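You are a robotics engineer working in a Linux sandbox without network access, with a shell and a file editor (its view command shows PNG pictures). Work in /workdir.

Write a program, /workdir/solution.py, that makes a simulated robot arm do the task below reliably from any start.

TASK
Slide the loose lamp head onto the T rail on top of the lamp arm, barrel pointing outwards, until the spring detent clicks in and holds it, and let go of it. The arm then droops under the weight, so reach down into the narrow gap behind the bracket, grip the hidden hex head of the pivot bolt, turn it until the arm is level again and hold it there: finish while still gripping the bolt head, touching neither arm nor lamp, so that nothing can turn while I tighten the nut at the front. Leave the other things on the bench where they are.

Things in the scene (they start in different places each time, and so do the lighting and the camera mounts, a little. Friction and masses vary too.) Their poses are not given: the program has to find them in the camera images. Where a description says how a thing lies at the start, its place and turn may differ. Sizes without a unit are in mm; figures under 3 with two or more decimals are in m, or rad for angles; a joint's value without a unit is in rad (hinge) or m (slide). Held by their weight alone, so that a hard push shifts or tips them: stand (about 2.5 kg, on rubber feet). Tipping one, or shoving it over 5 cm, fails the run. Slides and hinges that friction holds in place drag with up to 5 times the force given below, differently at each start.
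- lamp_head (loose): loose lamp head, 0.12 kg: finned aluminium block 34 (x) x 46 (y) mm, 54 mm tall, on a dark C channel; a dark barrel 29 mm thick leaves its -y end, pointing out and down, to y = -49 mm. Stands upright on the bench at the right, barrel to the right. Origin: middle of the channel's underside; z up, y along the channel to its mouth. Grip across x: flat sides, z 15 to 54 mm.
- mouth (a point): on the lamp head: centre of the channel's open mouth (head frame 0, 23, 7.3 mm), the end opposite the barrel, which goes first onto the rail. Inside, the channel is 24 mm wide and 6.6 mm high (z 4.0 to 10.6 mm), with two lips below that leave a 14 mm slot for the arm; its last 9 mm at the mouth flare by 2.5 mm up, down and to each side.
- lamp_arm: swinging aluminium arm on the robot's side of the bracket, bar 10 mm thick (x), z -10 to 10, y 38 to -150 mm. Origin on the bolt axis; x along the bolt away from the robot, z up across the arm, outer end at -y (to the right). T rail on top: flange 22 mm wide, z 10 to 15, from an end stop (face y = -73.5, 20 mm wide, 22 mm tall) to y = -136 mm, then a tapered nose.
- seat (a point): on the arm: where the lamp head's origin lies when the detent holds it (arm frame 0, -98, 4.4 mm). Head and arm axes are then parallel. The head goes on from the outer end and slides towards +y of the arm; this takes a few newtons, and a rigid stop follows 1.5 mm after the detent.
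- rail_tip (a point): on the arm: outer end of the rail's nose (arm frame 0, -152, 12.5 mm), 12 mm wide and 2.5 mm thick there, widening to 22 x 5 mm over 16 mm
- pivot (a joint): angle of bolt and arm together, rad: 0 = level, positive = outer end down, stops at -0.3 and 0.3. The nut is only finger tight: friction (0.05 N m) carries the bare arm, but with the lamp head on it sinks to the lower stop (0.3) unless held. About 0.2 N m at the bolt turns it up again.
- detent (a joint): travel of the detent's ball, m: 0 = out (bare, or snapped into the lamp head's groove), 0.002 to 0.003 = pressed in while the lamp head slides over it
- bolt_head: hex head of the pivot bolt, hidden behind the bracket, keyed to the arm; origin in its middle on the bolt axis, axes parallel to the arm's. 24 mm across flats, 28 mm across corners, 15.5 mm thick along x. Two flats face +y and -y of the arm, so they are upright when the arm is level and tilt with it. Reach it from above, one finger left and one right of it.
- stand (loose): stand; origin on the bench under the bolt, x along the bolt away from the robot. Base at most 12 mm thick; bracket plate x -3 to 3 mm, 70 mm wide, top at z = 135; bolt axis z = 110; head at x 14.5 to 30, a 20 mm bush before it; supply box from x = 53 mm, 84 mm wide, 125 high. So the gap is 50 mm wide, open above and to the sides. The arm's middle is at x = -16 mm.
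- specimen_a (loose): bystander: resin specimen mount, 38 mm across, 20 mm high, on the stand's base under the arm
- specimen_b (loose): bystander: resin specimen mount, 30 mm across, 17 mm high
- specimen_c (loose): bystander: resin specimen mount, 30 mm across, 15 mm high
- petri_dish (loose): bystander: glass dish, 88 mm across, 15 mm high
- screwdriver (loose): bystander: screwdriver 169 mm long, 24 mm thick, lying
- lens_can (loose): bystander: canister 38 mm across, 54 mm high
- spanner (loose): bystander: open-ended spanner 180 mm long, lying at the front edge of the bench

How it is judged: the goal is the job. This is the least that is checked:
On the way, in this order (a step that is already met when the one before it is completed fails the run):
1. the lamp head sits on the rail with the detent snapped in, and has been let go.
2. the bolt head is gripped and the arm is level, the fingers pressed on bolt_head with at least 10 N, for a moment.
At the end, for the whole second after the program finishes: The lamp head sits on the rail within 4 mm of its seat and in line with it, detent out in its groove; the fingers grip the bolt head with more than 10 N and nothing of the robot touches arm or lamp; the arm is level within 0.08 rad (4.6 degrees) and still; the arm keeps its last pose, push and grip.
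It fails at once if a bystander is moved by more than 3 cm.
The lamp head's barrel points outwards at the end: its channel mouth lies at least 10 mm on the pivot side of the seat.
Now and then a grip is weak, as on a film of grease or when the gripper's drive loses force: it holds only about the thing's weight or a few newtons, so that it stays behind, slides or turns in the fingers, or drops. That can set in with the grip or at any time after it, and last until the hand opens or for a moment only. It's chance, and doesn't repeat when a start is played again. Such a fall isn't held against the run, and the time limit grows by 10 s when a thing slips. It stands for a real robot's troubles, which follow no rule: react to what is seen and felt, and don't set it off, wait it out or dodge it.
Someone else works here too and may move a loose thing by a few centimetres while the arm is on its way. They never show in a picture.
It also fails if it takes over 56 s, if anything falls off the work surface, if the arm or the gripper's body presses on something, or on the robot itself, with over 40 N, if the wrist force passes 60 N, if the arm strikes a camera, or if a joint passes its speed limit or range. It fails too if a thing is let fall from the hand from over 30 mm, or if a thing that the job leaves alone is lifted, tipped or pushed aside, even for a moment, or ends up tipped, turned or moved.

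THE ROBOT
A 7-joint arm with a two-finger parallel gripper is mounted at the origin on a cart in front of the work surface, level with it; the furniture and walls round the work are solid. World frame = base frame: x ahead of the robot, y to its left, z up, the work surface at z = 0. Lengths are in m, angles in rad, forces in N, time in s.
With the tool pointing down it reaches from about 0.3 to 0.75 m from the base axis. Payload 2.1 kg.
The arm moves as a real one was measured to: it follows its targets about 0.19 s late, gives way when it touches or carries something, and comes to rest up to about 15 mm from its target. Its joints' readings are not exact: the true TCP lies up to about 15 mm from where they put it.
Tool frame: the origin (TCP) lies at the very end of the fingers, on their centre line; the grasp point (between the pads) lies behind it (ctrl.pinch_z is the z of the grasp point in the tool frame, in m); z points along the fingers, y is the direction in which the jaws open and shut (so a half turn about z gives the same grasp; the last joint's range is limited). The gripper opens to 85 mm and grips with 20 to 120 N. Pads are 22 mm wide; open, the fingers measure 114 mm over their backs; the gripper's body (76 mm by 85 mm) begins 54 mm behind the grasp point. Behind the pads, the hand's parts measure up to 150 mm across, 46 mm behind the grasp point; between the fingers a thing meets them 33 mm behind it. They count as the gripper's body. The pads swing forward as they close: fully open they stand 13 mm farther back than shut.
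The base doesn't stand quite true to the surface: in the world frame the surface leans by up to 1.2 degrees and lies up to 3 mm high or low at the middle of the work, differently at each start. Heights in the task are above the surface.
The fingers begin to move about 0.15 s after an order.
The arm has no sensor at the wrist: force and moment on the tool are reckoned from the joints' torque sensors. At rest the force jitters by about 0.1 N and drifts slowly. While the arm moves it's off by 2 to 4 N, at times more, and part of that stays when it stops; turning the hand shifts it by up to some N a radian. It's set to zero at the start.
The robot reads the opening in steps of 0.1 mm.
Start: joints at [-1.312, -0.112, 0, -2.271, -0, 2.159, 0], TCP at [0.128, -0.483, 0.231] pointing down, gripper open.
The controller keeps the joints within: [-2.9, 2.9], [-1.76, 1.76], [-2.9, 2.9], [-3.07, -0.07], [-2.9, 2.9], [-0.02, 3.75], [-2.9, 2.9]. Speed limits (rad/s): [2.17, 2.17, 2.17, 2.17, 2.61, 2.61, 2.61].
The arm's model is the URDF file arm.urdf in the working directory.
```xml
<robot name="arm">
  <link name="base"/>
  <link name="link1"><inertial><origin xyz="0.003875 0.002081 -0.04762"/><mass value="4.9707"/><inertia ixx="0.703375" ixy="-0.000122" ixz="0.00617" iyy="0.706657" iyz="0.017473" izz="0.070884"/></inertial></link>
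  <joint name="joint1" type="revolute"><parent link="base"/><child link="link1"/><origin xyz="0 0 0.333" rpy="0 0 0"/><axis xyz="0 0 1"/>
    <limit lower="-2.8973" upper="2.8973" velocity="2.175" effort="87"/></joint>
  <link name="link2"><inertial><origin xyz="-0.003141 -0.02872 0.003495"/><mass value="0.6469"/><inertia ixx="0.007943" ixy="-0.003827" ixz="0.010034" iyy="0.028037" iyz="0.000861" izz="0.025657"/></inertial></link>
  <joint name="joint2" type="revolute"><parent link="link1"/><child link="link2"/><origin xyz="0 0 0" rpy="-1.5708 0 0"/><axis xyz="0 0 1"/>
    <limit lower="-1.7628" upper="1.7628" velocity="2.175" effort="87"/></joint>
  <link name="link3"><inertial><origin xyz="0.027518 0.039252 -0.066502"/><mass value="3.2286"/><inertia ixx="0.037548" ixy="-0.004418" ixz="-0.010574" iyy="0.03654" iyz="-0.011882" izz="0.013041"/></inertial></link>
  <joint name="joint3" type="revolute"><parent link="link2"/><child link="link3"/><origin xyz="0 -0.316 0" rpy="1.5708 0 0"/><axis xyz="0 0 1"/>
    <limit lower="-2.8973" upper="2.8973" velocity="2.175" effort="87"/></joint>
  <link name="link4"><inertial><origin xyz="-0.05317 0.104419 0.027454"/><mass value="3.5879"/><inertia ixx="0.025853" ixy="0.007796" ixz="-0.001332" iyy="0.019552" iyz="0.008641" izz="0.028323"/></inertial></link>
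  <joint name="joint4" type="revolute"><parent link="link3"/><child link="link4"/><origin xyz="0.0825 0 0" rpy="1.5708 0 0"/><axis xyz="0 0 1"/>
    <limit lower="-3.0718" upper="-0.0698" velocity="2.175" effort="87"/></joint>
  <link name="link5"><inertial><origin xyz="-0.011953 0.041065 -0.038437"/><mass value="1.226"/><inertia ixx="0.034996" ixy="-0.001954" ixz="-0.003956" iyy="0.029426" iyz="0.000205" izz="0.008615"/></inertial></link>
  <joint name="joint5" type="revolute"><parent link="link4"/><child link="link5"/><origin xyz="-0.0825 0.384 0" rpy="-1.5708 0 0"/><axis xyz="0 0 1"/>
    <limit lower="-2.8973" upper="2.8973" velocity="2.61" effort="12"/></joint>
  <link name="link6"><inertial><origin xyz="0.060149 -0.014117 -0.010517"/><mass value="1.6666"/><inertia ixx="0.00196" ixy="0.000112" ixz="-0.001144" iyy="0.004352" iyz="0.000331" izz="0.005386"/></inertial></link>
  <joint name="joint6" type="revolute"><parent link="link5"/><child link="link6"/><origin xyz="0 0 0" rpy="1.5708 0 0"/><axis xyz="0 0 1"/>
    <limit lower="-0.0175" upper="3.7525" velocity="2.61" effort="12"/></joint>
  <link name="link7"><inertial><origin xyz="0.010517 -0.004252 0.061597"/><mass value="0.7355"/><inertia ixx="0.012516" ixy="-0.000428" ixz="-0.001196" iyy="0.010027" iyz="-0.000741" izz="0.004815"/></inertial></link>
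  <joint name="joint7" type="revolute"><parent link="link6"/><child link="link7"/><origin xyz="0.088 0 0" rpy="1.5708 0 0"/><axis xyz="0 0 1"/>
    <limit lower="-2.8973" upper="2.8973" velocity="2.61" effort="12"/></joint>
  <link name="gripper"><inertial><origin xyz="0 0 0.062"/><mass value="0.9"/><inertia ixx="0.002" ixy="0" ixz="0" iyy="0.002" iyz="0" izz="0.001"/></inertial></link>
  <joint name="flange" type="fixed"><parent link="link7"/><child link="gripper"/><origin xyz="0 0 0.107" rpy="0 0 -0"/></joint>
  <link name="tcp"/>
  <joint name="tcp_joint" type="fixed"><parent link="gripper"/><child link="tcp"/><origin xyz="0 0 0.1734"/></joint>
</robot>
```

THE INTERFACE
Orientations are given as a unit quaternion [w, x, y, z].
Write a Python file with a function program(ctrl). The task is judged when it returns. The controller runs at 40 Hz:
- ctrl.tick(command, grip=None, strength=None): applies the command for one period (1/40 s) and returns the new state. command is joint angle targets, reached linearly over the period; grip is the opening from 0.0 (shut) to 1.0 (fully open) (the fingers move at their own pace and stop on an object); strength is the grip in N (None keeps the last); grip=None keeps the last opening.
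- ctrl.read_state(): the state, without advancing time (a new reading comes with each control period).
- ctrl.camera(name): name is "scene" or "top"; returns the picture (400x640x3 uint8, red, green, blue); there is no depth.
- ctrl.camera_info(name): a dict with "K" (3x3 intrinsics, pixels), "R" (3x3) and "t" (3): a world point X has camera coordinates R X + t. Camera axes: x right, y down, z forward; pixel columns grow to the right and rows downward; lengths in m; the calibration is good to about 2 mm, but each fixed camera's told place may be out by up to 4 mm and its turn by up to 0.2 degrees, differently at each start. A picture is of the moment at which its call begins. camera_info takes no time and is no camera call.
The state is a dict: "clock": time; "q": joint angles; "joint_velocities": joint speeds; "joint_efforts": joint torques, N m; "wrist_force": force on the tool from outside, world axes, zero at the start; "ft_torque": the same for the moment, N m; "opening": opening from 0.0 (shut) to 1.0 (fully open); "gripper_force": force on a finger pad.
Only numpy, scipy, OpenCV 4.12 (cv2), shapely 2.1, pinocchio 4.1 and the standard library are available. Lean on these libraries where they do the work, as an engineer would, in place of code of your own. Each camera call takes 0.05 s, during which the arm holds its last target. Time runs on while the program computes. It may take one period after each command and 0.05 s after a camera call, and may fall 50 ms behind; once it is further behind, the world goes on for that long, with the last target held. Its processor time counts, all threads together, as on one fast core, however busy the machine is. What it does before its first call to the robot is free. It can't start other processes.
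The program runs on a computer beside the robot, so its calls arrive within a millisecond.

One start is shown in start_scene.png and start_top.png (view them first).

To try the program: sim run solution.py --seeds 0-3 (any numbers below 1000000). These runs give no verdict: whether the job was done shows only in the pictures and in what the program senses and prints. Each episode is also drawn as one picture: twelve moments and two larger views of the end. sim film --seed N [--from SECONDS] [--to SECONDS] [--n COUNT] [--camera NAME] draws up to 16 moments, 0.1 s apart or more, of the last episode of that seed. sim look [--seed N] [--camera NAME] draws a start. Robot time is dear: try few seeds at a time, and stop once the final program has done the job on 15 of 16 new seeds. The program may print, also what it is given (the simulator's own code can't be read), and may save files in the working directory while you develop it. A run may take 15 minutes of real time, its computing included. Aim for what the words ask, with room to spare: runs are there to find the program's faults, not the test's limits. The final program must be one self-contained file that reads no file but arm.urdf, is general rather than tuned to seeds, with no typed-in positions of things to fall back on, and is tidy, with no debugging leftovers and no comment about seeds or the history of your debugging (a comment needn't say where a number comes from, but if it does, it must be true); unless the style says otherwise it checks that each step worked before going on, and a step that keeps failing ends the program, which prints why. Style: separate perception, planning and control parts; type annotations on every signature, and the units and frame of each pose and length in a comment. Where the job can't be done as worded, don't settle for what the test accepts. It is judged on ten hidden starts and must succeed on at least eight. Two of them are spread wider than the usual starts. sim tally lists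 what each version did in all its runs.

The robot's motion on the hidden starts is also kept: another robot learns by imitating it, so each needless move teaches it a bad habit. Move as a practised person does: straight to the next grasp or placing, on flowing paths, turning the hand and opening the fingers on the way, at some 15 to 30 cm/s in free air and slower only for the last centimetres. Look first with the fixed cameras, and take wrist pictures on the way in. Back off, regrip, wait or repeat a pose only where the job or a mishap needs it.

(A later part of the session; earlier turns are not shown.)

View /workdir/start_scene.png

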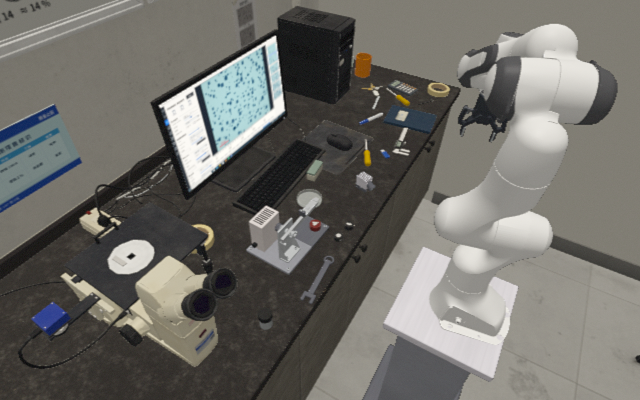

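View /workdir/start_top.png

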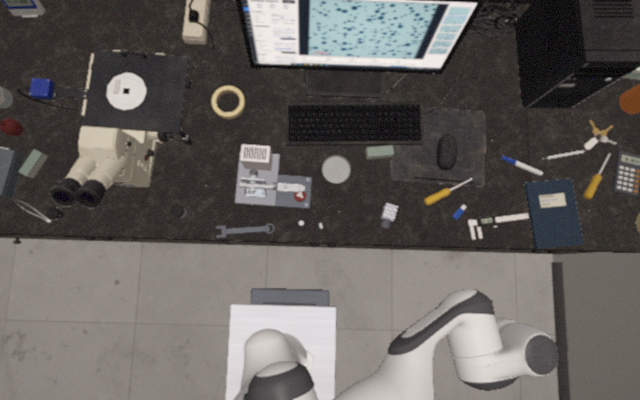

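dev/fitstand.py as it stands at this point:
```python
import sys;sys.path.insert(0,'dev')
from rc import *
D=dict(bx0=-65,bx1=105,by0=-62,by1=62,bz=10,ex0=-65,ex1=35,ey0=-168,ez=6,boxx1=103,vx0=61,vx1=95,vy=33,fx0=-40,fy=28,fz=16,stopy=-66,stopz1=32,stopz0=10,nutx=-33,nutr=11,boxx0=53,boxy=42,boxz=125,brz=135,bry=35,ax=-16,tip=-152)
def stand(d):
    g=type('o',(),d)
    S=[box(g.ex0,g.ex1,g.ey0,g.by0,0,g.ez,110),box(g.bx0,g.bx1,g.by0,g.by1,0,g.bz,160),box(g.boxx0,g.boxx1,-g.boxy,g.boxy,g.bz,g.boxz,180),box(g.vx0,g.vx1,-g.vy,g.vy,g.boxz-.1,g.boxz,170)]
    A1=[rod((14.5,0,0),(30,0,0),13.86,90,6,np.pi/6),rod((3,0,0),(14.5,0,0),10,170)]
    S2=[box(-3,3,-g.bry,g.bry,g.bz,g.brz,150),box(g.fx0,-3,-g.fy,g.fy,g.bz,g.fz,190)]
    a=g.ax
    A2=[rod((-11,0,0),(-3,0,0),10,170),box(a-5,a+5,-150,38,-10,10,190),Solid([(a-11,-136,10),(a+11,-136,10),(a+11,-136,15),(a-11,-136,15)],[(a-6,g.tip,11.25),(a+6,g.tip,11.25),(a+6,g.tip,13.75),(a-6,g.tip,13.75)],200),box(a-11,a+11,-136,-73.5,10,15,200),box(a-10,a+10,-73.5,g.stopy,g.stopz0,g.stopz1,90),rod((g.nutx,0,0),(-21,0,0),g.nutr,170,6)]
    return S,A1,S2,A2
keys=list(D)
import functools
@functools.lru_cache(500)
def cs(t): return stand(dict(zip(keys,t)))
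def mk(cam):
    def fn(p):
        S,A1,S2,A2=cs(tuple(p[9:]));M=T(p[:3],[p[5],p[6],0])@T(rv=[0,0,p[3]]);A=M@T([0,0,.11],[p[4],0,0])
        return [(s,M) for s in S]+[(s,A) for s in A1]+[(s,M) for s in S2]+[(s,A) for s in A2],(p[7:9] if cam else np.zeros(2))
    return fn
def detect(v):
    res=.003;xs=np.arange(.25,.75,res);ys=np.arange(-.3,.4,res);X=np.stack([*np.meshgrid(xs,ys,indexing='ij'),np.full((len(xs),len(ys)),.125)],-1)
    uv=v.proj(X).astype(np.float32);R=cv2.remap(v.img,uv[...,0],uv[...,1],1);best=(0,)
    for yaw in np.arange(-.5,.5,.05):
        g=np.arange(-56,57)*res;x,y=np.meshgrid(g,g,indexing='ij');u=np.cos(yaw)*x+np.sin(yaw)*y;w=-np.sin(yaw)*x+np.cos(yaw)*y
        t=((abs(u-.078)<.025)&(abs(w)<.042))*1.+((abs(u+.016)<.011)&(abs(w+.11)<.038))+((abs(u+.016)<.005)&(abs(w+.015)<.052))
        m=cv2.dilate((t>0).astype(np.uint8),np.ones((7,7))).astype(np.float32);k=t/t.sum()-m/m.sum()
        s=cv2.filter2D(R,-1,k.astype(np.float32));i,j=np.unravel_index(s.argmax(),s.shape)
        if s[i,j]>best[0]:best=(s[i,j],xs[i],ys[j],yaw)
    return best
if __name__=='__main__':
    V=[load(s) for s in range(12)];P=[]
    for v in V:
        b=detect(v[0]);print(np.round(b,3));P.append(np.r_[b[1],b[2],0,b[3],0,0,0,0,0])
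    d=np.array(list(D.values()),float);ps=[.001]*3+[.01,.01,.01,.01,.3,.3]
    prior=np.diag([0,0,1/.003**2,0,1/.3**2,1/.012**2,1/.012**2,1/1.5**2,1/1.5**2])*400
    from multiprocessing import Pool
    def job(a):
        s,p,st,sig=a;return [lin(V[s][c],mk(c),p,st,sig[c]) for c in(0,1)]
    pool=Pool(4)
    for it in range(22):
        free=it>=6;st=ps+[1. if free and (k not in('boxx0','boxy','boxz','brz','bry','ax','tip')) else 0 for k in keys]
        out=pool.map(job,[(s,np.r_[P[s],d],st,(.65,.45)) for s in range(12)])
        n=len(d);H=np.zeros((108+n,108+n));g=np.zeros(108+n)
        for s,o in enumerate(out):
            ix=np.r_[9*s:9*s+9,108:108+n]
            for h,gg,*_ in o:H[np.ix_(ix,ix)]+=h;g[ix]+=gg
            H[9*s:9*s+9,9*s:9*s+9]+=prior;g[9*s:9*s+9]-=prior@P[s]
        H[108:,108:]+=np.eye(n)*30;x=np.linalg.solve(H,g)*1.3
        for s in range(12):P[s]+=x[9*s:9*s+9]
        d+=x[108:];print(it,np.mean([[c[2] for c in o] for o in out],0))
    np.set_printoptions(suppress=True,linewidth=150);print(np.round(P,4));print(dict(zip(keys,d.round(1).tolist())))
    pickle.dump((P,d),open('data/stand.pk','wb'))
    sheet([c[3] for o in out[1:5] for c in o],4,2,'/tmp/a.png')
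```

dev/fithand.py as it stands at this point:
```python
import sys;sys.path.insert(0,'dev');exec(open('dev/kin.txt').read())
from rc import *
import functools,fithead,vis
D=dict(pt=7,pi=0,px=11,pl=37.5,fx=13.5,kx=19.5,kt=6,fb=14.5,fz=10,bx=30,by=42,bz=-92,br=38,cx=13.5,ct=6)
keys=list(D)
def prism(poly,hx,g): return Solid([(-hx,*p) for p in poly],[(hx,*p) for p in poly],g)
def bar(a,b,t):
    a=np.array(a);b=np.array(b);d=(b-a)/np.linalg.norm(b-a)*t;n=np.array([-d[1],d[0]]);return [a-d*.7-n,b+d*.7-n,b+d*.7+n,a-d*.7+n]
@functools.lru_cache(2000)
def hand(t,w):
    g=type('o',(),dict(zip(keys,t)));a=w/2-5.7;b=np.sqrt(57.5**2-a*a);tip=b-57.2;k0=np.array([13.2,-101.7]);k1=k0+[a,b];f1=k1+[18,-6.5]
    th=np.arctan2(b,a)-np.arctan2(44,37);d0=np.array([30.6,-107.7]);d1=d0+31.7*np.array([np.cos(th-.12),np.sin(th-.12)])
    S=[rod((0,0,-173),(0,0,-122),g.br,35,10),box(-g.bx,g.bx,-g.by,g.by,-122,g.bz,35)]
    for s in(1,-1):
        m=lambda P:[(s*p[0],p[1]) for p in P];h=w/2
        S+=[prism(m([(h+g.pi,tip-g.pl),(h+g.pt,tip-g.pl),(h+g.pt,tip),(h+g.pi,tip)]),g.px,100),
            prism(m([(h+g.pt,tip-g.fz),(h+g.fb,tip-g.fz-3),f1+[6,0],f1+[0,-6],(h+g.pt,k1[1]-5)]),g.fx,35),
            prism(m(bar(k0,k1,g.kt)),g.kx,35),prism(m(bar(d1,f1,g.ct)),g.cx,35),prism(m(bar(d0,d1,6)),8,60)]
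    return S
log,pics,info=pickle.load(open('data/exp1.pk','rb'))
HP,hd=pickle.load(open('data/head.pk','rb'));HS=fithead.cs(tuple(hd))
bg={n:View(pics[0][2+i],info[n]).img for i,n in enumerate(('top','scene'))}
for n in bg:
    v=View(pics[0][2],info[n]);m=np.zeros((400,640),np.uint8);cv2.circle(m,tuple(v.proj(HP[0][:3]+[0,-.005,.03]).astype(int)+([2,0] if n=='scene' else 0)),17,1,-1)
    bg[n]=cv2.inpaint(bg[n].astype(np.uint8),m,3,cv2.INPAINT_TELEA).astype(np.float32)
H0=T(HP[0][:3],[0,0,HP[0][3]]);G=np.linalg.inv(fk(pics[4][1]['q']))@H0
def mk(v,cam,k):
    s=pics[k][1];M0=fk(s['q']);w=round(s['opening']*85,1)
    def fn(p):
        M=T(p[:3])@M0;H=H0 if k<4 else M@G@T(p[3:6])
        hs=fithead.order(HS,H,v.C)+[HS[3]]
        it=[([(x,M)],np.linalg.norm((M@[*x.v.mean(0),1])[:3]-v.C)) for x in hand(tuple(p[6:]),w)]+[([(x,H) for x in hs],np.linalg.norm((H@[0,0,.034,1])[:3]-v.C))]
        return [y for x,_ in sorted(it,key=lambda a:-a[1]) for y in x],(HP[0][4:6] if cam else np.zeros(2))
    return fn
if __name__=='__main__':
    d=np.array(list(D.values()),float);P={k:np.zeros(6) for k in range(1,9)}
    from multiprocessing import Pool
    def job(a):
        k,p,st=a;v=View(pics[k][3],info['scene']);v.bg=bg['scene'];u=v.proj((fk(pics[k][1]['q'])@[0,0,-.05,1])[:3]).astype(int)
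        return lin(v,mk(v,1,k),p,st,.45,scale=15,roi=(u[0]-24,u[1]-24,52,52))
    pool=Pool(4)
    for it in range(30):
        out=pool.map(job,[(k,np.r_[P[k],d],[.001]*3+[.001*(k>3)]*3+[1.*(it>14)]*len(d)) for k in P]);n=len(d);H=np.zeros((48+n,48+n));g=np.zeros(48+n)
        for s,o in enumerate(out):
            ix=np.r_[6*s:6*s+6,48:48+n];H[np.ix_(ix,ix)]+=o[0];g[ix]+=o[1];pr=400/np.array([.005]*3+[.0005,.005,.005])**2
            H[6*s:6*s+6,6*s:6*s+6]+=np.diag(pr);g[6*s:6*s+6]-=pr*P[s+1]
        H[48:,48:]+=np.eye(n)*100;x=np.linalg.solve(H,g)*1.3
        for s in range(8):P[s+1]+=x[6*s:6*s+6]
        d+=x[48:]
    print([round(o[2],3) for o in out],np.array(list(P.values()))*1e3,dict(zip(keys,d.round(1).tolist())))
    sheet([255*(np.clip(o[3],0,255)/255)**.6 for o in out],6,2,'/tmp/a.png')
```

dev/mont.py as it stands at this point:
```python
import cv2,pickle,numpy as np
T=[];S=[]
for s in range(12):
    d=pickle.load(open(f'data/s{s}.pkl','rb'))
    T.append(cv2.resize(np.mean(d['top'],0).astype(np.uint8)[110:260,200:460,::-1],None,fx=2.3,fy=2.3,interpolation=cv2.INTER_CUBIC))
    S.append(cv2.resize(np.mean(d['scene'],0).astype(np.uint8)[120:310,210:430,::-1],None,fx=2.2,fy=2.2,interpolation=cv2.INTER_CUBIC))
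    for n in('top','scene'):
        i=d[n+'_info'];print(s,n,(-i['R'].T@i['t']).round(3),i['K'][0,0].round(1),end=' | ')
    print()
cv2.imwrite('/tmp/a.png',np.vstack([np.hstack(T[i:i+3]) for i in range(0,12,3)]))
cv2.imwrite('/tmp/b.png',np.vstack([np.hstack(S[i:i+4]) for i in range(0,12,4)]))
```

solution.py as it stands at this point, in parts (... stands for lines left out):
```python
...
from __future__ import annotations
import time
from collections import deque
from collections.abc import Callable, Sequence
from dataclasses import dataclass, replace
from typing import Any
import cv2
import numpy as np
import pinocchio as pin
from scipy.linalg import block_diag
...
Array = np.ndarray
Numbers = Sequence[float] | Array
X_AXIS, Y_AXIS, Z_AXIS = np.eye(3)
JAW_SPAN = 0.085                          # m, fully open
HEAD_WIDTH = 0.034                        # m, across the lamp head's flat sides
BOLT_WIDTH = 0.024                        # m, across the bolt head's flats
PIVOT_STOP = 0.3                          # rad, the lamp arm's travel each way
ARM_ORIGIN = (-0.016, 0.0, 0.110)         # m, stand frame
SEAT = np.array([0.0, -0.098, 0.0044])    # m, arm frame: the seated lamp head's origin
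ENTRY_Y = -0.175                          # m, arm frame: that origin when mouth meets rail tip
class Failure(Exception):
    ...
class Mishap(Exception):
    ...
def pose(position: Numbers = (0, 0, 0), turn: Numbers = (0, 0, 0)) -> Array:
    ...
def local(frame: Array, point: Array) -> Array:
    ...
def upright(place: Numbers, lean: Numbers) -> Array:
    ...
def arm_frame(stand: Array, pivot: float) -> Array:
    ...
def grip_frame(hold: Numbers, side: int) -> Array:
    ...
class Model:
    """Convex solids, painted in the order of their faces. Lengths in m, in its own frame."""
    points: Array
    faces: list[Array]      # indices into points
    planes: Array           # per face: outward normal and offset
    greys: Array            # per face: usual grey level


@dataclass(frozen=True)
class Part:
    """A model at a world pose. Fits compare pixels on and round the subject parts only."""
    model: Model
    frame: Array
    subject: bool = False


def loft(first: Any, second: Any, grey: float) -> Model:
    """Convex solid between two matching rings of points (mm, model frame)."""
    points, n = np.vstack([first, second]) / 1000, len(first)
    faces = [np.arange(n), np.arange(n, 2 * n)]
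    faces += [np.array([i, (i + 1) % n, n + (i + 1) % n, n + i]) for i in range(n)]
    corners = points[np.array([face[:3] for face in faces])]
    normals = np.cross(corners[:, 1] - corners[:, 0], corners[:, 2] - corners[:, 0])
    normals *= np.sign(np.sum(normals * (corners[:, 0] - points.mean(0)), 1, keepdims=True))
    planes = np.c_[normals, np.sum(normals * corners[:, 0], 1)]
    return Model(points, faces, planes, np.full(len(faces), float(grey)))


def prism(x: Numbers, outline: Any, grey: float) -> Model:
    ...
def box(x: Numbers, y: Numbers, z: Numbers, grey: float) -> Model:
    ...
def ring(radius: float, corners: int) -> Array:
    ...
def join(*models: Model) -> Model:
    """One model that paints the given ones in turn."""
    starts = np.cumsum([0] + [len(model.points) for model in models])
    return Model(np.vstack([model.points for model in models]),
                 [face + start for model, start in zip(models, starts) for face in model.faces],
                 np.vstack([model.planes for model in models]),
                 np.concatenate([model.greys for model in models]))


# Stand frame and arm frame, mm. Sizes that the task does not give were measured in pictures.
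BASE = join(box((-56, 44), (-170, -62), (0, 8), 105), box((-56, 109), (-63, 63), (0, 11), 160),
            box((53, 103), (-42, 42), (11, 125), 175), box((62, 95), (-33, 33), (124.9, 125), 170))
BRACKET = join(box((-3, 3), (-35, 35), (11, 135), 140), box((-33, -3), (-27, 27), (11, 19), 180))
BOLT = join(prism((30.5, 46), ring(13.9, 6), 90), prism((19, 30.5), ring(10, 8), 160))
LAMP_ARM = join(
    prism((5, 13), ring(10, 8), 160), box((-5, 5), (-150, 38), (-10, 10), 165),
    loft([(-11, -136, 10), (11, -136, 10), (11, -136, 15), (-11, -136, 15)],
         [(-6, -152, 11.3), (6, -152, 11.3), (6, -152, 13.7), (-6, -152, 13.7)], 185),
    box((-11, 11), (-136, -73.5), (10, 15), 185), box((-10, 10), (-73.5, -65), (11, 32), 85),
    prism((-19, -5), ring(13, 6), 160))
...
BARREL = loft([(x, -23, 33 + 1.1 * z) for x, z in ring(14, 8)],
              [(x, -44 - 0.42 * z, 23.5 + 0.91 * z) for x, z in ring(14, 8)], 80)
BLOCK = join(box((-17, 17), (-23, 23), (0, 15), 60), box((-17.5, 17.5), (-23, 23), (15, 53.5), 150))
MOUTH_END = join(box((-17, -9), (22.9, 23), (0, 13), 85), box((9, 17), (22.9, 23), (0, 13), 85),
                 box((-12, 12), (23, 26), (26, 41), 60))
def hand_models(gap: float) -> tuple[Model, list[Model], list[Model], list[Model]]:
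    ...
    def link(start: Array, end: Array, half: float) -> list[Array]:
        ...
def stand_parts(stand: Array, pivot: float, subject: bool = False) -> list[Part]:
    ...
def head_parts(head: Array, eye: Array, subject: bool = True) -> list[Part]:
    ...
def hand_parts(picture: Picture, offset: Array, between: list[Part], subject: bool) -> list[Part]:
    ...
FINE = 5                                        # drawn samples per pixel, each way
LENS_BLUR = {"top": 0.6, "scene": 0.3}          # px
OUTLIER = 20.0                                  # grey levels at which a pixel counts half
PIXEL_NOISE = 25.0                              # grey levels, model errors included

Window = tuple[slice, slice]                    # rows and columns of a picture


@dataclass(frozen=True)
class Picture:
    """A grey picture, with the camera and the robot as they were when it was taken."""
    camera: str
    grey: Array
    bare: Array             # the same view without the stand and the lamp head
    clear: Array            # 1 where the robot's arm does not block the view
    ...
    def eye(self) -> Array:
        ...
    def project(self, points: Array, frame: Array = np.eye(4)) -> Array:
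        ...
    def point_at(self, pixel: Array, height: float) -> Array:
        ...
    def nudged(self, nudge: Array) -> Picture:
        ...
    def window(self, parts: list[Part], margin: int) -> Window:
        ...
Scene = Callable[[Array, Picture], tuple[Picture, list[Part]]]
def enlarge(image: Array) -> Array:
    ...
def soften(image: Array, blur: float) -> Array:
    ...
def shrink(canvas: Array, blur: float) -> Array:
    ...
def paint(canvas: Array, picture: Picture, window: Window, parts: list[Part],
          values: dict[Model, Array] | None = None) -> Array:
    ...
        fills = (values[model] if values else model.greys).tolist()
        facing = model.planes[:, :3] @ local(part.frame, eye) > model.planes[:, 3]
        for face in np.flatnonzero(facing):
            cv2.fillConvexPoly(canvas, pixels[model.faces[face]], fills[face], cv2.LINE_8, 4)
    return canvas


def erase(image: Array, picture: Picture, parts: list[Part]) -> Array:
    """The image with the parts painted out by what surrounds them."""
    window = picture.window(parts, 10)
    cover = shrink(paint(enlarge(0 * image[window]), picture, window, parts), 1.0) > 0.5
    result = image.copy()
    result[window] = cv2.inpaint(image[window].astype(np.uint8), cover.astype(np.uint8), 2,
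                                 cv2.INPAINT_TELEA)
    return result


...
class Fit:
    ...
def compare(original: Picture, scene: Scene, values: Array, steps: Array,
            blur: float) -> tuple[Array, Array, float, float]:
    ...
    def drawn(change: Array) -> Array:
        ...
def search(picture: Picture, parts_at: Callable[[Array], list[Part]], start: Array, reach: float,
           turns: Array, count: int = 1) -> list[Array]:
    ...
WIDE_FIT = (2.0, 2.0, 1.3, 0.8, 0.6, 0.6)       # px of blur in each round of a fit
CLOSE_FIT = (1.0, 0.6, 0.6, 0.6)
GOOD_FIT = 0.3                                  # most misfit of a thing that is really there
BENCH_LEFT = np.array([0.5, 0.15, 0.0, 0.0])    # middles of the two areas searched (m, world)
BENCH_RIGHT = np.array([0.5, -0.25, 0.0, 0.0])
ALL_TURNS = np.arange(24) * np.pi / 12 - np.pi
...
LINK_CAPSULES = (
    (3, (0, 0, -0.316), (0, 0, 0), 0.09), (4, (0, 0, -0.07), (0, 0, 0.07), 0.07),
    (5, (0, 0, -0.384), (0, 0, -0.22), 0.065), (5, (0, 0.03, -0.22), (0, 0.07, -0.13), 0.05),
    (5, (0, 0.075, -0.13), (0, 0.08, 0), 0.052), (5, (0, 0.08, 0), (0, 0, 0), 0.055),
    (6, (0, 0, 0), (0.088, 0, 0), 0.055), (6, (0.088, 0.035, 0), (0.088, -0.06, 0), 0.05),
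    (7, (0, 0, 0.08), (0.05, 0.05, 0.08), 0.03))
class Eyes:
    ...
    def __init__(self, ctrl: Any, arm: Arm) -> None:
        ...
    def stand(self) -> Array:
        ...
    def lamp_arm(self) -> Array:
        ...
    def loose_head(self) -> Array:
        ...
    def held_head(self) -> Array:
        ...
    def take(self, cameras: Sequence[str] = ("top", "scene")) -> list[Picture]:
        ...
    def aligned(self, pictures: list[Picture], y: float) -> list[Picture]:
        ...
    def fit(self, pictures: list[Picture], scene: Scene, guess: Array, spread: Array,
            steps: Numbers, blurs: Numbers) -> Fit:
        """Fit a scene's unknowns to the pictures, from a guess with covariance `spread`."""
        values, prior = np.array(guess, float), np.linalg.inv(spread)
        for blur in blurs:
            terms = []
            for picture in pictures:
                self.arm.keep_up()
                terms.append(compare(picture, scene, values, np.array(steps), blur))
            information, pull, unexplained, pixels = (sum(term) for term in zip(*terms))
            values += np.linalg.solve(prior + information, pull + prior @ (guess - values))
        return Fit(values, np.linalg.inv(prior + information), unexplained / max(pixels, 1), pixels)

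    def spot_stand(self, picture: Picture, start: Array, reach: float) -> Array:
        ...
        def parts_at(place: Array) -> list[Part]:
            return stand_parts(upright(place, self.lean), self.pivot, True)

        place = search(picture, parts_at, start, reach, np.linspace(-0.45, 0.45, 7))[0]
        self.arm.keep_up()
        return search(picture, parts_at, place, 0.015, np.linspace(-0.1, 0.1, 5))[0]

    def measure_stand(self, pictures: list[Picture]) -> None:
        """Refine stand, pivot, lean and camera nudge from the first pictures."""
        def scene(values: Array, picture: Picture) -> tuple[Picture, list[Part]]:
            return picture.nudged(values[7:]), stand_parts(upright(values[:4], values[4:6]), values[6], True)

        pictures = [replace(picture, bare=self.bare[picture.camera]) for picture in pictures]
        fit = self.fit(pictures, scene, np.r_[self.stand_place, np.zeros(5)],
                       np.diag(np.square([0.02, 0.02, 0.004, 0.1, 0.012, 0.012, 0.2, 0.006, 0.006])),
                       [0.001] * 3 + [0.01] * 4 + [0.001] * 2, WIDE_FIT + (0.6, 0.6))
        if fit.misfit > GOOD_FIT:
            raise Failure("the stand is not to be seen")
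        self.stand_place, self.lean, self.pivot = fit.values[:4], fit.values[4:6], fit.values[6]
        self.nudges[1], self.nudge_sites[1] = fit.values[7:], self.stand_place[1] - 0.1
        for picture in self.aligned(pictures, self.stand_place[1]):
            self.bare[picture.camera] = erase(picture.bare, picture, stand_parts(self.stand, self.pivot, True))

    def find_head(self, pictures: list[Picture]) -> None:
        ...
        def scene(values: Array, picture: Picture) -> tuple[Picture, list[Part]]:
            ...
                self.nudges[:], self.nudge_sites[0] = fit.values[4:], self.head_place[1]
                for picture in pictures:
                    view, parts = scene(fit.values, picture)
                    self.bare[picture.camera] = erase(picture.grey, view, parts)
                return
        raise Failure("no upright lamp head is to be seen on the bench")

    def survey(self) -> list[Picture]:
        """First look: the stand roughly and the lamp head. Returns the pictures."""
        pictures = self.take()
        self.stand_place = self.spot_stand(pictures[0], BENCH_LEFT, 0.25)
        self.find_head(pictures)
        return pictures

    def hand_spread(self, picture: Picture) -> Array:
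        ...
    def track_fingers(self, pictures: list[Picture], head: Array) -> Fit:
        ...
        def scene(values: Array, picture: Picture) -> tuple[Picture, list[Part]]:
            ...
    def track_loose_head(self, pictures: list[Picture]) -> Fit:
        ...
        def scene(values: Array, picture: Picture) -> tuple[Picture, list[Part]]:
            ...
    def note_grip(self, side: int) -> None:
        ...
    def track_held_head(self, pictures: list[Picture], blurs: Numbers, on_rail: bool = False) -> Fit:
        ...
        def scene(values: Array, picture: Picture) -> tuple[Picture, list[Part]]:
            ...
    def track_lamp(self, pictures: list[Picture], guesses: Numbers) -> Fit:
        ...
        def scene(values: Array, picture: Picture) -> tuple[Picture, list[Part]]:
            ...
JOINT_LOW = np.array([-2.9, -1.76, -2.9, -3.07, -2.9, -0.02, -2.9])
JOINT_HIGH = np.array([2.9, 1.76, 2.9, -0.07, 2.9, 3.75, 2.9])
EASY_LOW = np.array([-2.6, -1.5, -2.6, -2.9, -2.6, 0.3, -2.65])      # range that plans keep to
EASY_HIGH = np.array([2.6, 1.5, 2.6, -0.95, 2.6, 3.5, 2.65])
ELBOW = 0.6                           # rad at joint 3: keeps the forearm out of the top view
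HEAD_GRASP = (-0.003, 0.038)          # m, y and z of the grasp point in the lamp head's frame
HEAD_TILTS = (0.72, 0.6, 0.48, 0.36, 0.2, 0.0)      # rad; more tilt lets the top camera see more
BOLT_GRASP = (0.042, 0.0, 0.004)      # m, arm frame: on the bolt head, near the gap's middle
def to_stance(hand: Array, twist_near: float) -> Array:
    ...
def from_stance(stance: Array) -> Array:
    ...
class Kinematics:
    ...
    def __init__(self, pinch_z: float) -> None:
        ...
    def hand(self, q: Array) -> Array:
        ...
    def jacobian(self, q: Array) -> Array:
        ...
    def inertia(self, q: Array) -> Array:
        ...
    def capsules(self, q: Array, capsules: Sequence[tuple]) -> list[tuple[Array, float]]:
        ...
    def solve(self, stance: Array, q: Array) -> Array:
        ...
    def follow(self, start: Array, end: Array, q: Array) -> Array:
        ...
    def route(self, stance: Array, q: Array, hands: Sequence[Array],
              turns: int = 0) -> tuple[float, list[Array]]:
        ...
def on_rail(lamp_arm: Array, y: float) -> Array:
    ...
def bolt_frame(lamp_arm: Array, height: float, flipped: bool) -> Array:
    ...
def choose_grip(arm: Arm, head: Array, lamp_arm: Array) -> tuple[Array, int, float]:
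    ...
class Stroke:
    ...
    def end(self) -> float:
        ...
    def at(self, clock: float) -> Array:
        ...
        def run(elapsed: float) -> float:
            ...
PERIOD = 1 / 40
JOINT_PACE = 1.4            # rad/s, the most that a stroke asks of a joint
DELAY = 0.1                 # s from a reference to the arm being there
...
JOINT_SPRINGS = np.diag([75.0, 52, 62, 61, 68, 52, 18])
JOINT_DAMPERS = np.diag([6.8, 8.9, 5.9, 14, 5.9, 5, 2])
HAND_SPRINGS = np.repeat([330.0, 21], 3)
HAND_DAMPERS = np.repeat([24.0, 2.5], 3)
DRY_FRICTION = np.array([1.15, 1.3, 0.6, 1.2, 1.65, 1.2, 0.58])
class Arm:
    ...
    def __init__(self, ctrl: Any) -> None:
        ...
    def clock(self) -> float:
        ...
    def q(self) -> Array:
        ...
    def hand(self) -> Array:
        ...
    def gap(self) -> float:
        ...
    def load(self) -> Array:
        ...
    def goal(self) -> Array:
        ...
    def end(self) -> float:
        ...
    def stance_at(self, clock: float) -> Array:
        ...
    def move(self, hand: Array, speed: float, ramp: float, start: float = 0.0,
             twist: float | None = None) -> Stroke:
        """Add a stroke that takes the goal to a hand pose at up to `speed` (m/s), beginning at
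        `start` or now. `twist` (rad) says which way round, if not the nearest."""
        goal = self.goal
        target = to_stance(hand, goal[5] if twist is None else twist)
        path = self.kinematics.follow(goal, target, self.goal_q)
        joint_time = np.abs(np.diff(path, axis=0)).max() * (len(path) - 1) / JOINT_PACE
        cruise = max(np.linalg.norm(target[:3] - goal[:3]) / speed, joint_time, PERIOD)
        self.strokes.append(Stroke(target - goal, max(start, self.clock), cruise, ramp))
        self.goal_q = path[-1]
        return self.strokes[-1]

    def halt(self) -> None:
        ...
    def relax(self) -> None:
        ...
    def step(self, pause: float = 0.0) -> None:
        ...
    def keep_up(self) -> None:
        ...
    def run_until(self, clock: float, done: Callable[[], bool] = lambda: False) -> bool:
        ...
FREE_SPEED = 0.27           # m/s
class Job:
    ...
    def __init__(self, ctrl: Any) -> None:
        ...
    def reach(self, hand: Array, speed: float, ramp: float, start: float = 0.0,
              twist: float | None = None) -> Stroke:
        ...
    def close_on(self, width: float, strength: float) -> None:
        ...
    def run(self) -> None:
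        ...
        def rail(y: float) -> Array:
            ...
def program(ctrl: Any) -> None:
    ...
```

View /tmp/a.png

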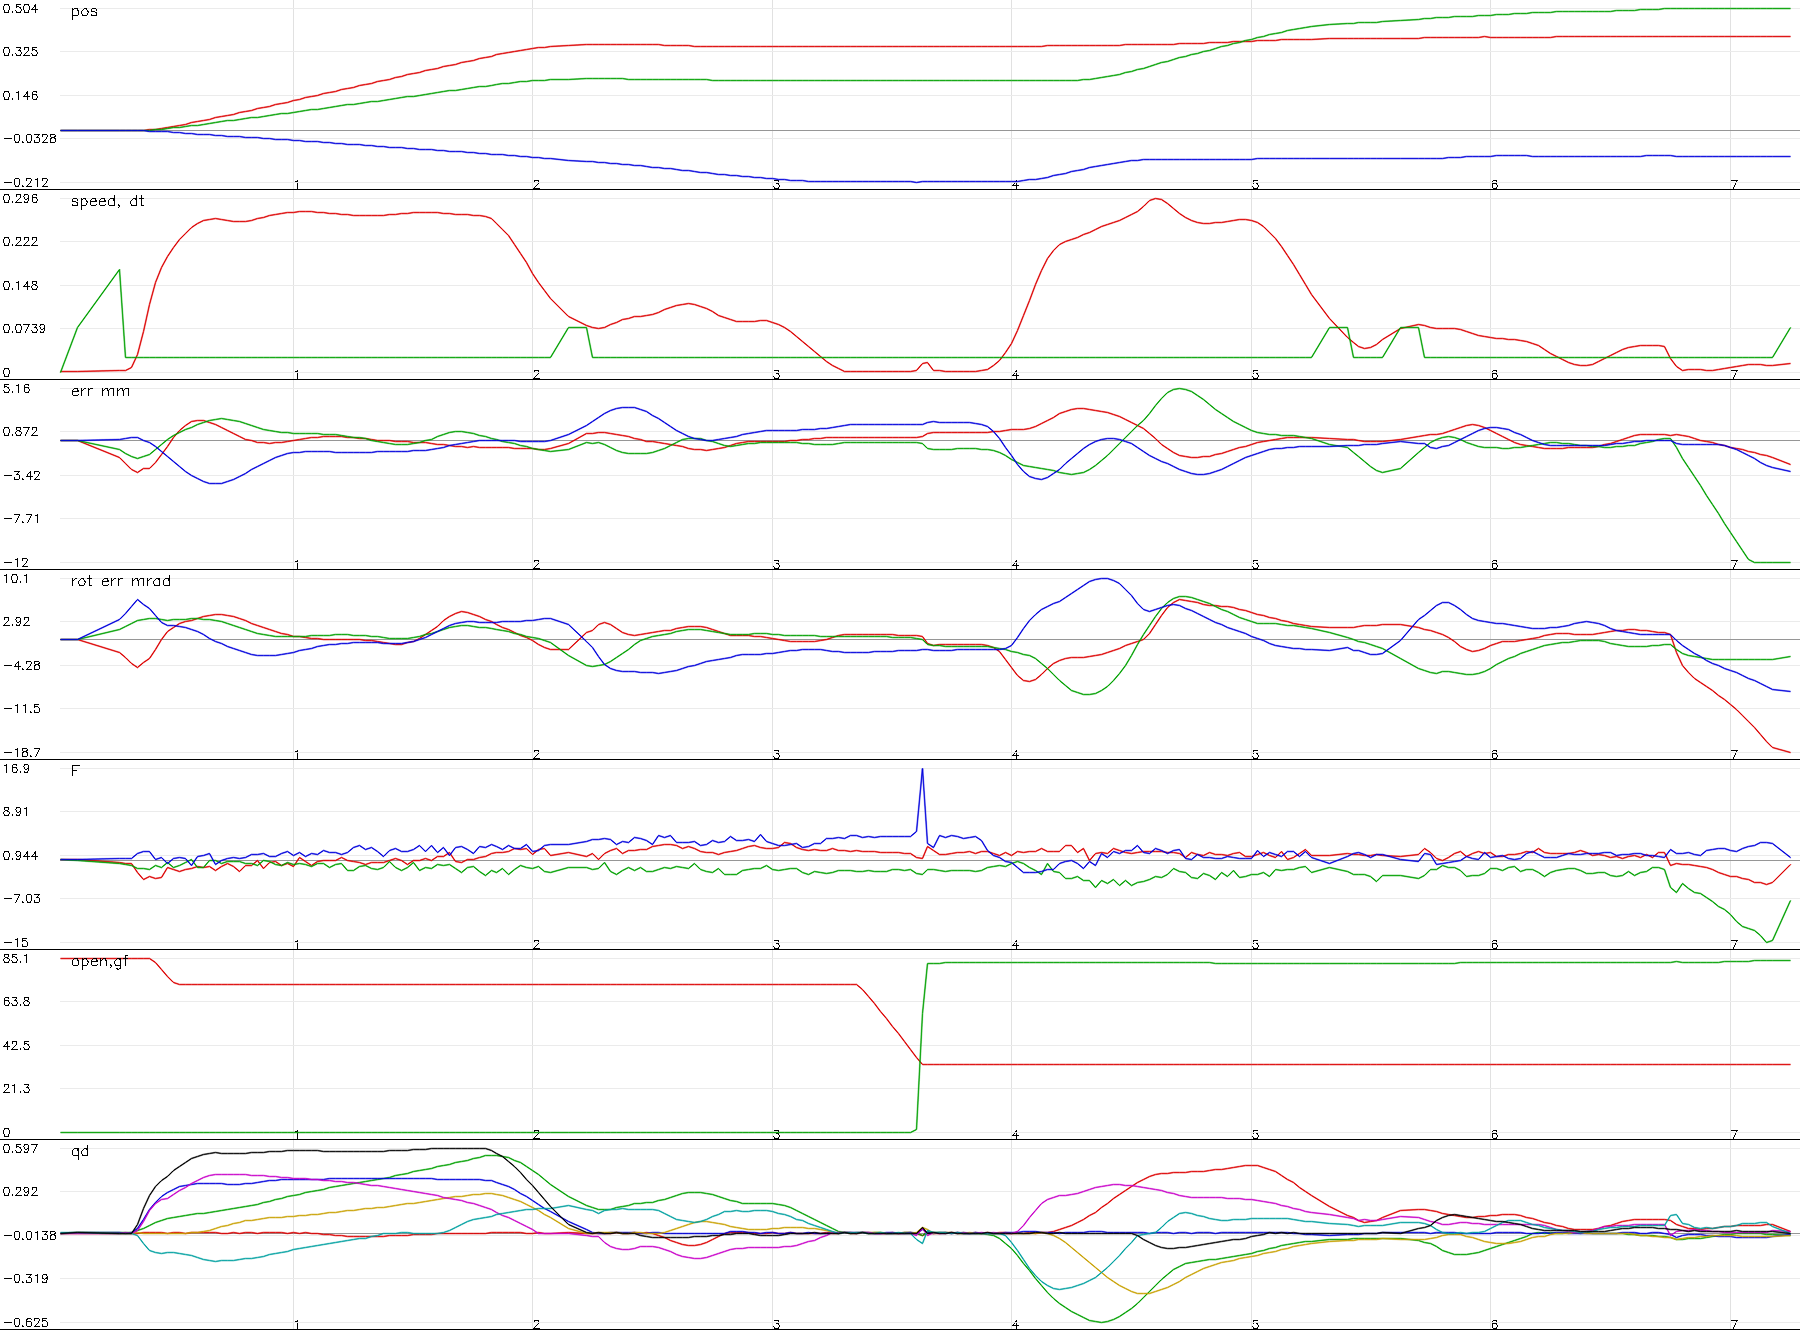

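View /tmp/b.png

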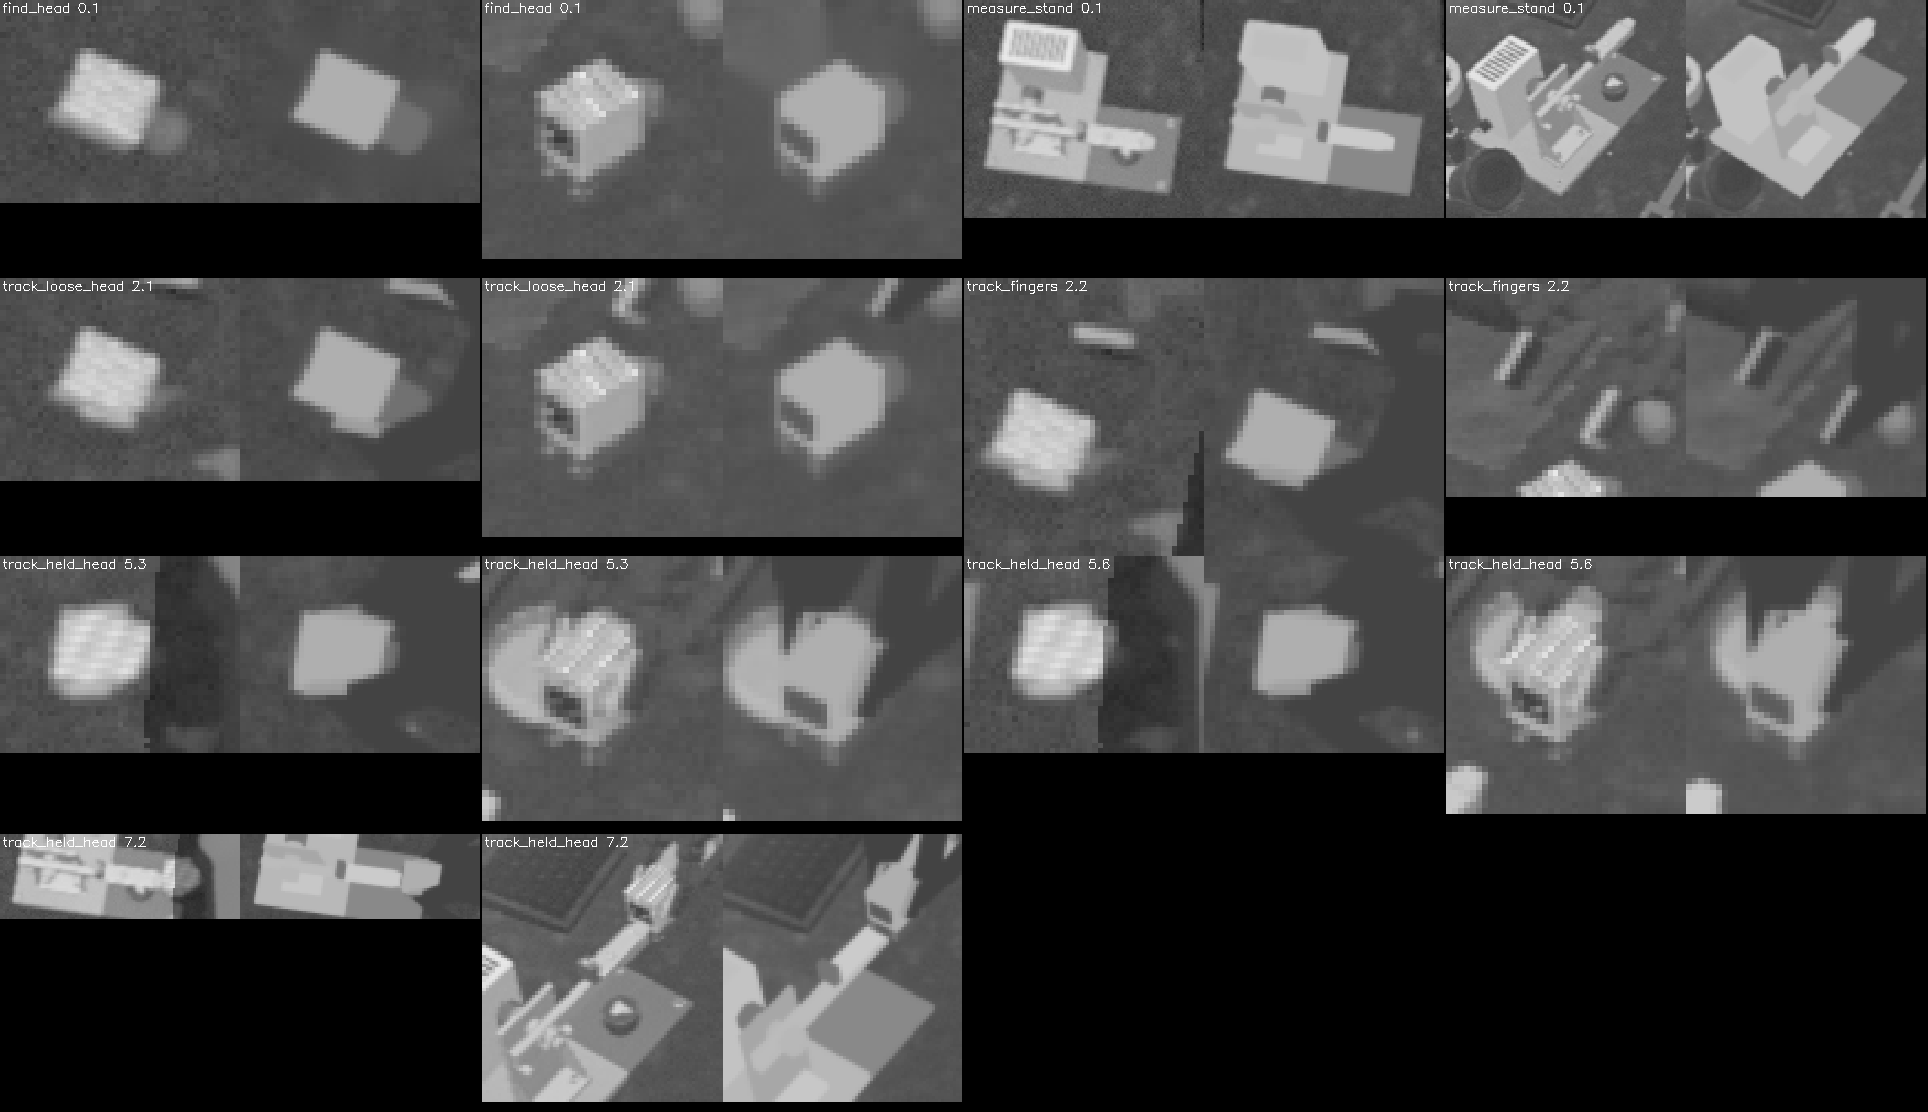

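```bash
cd /workdir; python - <<'E'
s=open('solution.py').read()
def rep(a,b):
    global s
    assert s.count(a)==1,(s.count(a),a);s=s.replace(a,b)
rep('''    planes = np.c_[normals, np.sum(normals * corners[:, 0], 1)]
    return Model(points, faces, planes, np.full(len(faces), float(grey)))''','''    normals /= np.linalg.norm(normals, axis=1, keepdims=True)
    planes = np.c_[normals, np.sum(normals * corners[:, 0], 1)]
    return Model(points, faces, planes, grey * (0.9 + 0.25 * np.abs(normals[:, 2])))''')
rep('box((62, 95), (-33, 33), (124.9, 125), 170)','box((62, 95), (-33, 33), (124.9, 125), 140)')
rep('(0, 8), 105), box((-56, 109), (-63, 63), (0, 11), 160)','(0, 8), 90), box((-56, 109), (-63, 63), (0, 11), 140)')
a=s.index('def erase(');b=s.index('@dataclass(frozen=True)\nclass Fit')
s=s[:a]+'''def erase(image: Array, picture: Picture, parts: list[Part], margin: int) -> Array:
    """The image with the parts and a margin (px) painted out by what surrounds them."""
    window = picture.window(parts, margin + 4)
    cover = np.uint8(shrink(paint(enlarge(0 * image[window]), picture, window, parts), 0.3) > 5)
    cover = cv2.dilate(cover, cv2.getStructuringElement(cv2.MORPH_ELLIPSE, (2 * margin + 1,) * 2))
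    result = image.copy()
    result[window] = cv2.inpaint(image[window].astype(np.uint8), cover, 2, cv2.INPAINT_TELEA)
    return result


'''+s[b:]
a=s.index('    def measure_stand(');b=s.index('    def survey(')
s=s[:a]+'''    def discover(self, pictures: list[Picture], scene: Scene, guess: Array, spread: Array,
                 steps: Numbers) -> Fit:
        """Fit a thing whose background is not known and has to be guessed from its surroundings."""
        start = guess
        for margin, blurs in ((4, WIDE_FIT), (2, CLOSE_FIT), (1, CLOSE_FIT)):
            views = [replace(p, bare=erase(p.grey, *scene(start, p), margin)) for p in pictures]
            fit = self.fit(views, scene, guess, spread, steps, blurs, start)
            start = fit.values
        return fit

    def measure_stand(self, pictures: list[Picture]) -> None:
        """Refine stand, pivot, lean and camera nudge from the first pictures."""
        def scene(values: Array, picture: Picture) -> tuple[Picture, list[Part]]:
            return picture.nudged(values[7:]), stand_parts(upright(values[:4], values[4:6]), values[6], True)

        fit = self.discover(pictures, scene, np.r_[self.stand_place, 0, 0, 0, self.nudges[0]],
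                            np.diag(np.square([0.02, 0.02, 0.004, 0.1, 0.012, 0.012, 0.2, 0.004, 0.004])),
                            [0.001] * 3 + [0.01] * 4 + [0.001] * 2)
        if fit.misfit > GOOD_FIT:
            raise Failure("the stand is not to be seen")
        self.stand_place, self.lean, self.pivot = fit.values[:4], fit.values[4:6], fit.values[6]
        self.nudges[1], self.nudge_sites[1] = fit.values[7:], self.stand_place[1] - 0.1
        for picture in pictures:
            self.bare[picture.camera] = erase(self.bare[picture.camera], *scene(fit.values, picture), 2)

    def find_head(self, pictures: list[Picture]) -> None:
        """Search the bench for the upright lamp head and nudge the scene camera for it."""
        def scene(values: Array, picture: Picture) -> tuple[Picture, list[Part]]:
            return picture.nudged(values[4:]), head_parts(upright(values[:4], self.lean), picture.eye)

        top = pictures[0]
        top = replace(top, grey=erase(top.grey, top, stand_parts(self.stand, self.pivot, True), 3))
        for place in search(top, lambda at: head_parts(upright(at, self.lean), top.eye),
                            BENCH_RIGHT, 0.27, ALL_TURNS, 4):
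            fit = self.discover(pictures, scene, np.r_[place, 0, 0],
                                np.diag(np.square([0.01, 0.01, 0.005, 0.3, 0.006, 0.006])),
                                [0.001] * 3 + [0.04] + [0.001] * 2)
            if fit.misfit < GOOD_FIT:
                self.head_place = fit.values[:4]
                self.nudges[:], self.nudge_sites[0] = fit.values[4:], self.head_place[1]
                self.bare = {p.camera: erase(p.grey, *scene(fit.values, p), 2) for p in pictures}
                return
        raise Failure("no upright lamp head is to be seen on the bench")

'''+s[b:]
rep('''            steps: Numbers, blurs: Numbers) -> Fit:
        """Fit a scene's unknowns to the pictures, from a guess with covariance `spread`."""
        values, prior = np.array(guess, float), np.linalg.inv(spread)''','''            steps: Numbers, blurs: Numbers, start: Array | None = None) -> Fit:
        """Fit a scene's unknowns to the pictures, given a guess with covariance `spread`.
        There is one round for each of the `blurs` (px), beginning at `start` or the guess."""
        values, prior = np.array(guess if start is None else start, float), np.linalg.inv(spread)''')
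rep('''        goal = self.goal
        target =''','''        self.state, goal = self.ctrl.read_state(), self.goal
        target =''')
open('solution.py','w').write(s)
E
cat > dev/off.py <<'E'
import sys;sys.path.insert(0,'dev');sys.path.insert(0,'.')
import solution as sol,pickle,numpy as np,time
np.set_printoptions(suppress=True,linewidth=170,precision=4)
class C:
    pinch_z=-.0187
    def __init__(s,d):s.d=d;s.st=dict(d['state'])
    def read_state(s):return s.st
    def tick(s,*a):s.st['clock']+=.025;return s.st
    def camera(s,n):return s.d[n][0]
    def camera_info(s,n):return s.d[n+'_info']
PS,_=pickle.load(open('data/stand.pk','rb'));HP,_=pickle.load(open('data/head.pk','rb'))
of=sol.Eyes.fit
def fit(self,*a,**k):
    r=of(self,*a,**k);self.last=r;return r
sol.Eyes.fit=fit
for s in range(12):
    j=sol.Job(C(pickle.load(open(f'data/s{s}.pkl','rb'))));e=j.eyes;t=time.time();p=e.survey();m=e.last.misfit;t1=time.time();e.measure_stand(p);t2=time.time()
    print(s,f'{t1-t:.2f} {t2-t1:.2f} {m:.2f} {e.last.misfit:.2f}',e.head_place-HP[s][:4],e.stand_place-PS[s][:4],np.r_[e.pivot,e.lean]-PS[s][4:7],e.nudges.ravel()*1e3, sol.choose_grip(j.arm,e.loose_head,e.lamp_arm)[0][2])
print(np.sqrt(np.diag(e.last.spread)))
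E
OMP_NUM_THREADS=1 python dev/off.py
```

```text
0 0.11 0.38 0.06 0.08 [0.0004 0.0003 0.0027 0.0005] [-0.0003  0.0004  0.001  -0.0003] [0.0042 0.0028 0.0036] [9.104  3.0977 8.9086 1.5996] 0.72
1 0.12 0.41 0.05 0.10 [ 0.0009 -0.001  -0.0025 -0.0069] [ 0.0005  0.0009 -0.0018 -0.0015] [-0.0056 -0.0006  0.0008] [-3.7453 -2.0434 -0.3044 -6.968 ] 0.72
2 0.11 0.35 0.08 0.09 [-0.0018  0.0019  0.0131 -0.0117] [-0.0021 -0.0006  0.0073 -0.0005] [0.0042 0.0021 0.0045] [1.6535 7.2953 3.2517 5.3125] 0.72
3 0.12 0.34 0.08 0.08 [ 0.0004  0.0005  0.0017 -0.0081] [ 0.0005  0.001  -0.0016 -0.0002] [-0.0021  0.0052  0.0008] [-3.4745 -1.6782 -3.2548 -0.6318] 0.72
4 0.11 0.35 0.08 0.08 [ 0.0014 -0.0003 -0.0036 -0.0144] [ 0.001   0.001  -0.0029 -0.0012] [-0.0065  0.0034 -0.0006] [ 2.2069 -8.1875  2.2879 -6.1183] 0.72
5 0.12 0.35 0.08 0.11 [ 0.0007  0.0008  0.0004 -0.0061] [ 0.0011  0.0011 -0.0027 -0.0005] [-0.002   0.0038 -0.0004] [-2.0198 -2.5017 -0.0982 -4.0165] 0.72
6 0.11 0.32 0.08 0.10 [ 0.0015 -0.001  -0.003  -0.0061] [0.0002 0.0006 0.0001 0.0005] [-0.0026  0.0043 -0.0009] [-5.0573 -1.4587 -6.5547 -2.0292] 0.72
7 0.10 0.35 0.08 0.08 [ 0.0001  0.0001  0.004  -0.0126] [-0.0002  0.0004  0.0009  0.0003] [0.002  0.0041 0.0017] [2.2763 5.1594 0.4711 0.3561] 0.72
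8 0.11 0.33 0.04 0.09 [0.     0.0001 0.0026 0.001 ] [-0.0006  0.0001  0.0027 -0.0007] [-0.0001  0.0023  0.0012] [ 0.1061 -1.3344  0.0046 -3.1742] 0.72
9 0.10 0.36 0.08 0.09 [ 0.0025 -0.0023 -0.0115 -0.0139] [ 0.0003  0.0012 -0.0018 -0.0014] [-0.0001  0.0064  0.0025] [3.4393 1.9942 4.4077 4.1596] 0.72
10 0.10 0.36 0.08 0.06 [-0.0001  0.0011  0.0054 -0.0088] [-0.0008 -0.0001  0.0037  0.0006] [0.0008 0.0031 0.0019] [1.0339 1.5225 0.4288 0.6361] 0.72
11 0.12 0.38 0.07 0.08 [-0.0009  0.0002  0.005   0.0028] [-0.0007 -0.0001  0.0036  0.0001] [0.0001 0.0018 0.001 ] [-2.1653 -1.9592 -1.2221 -1.5631] 0.72
[0.0002 0.0002 0.0007 0.0014 0.0017 0.0016 0.0041 0.0002 0.0005]
```

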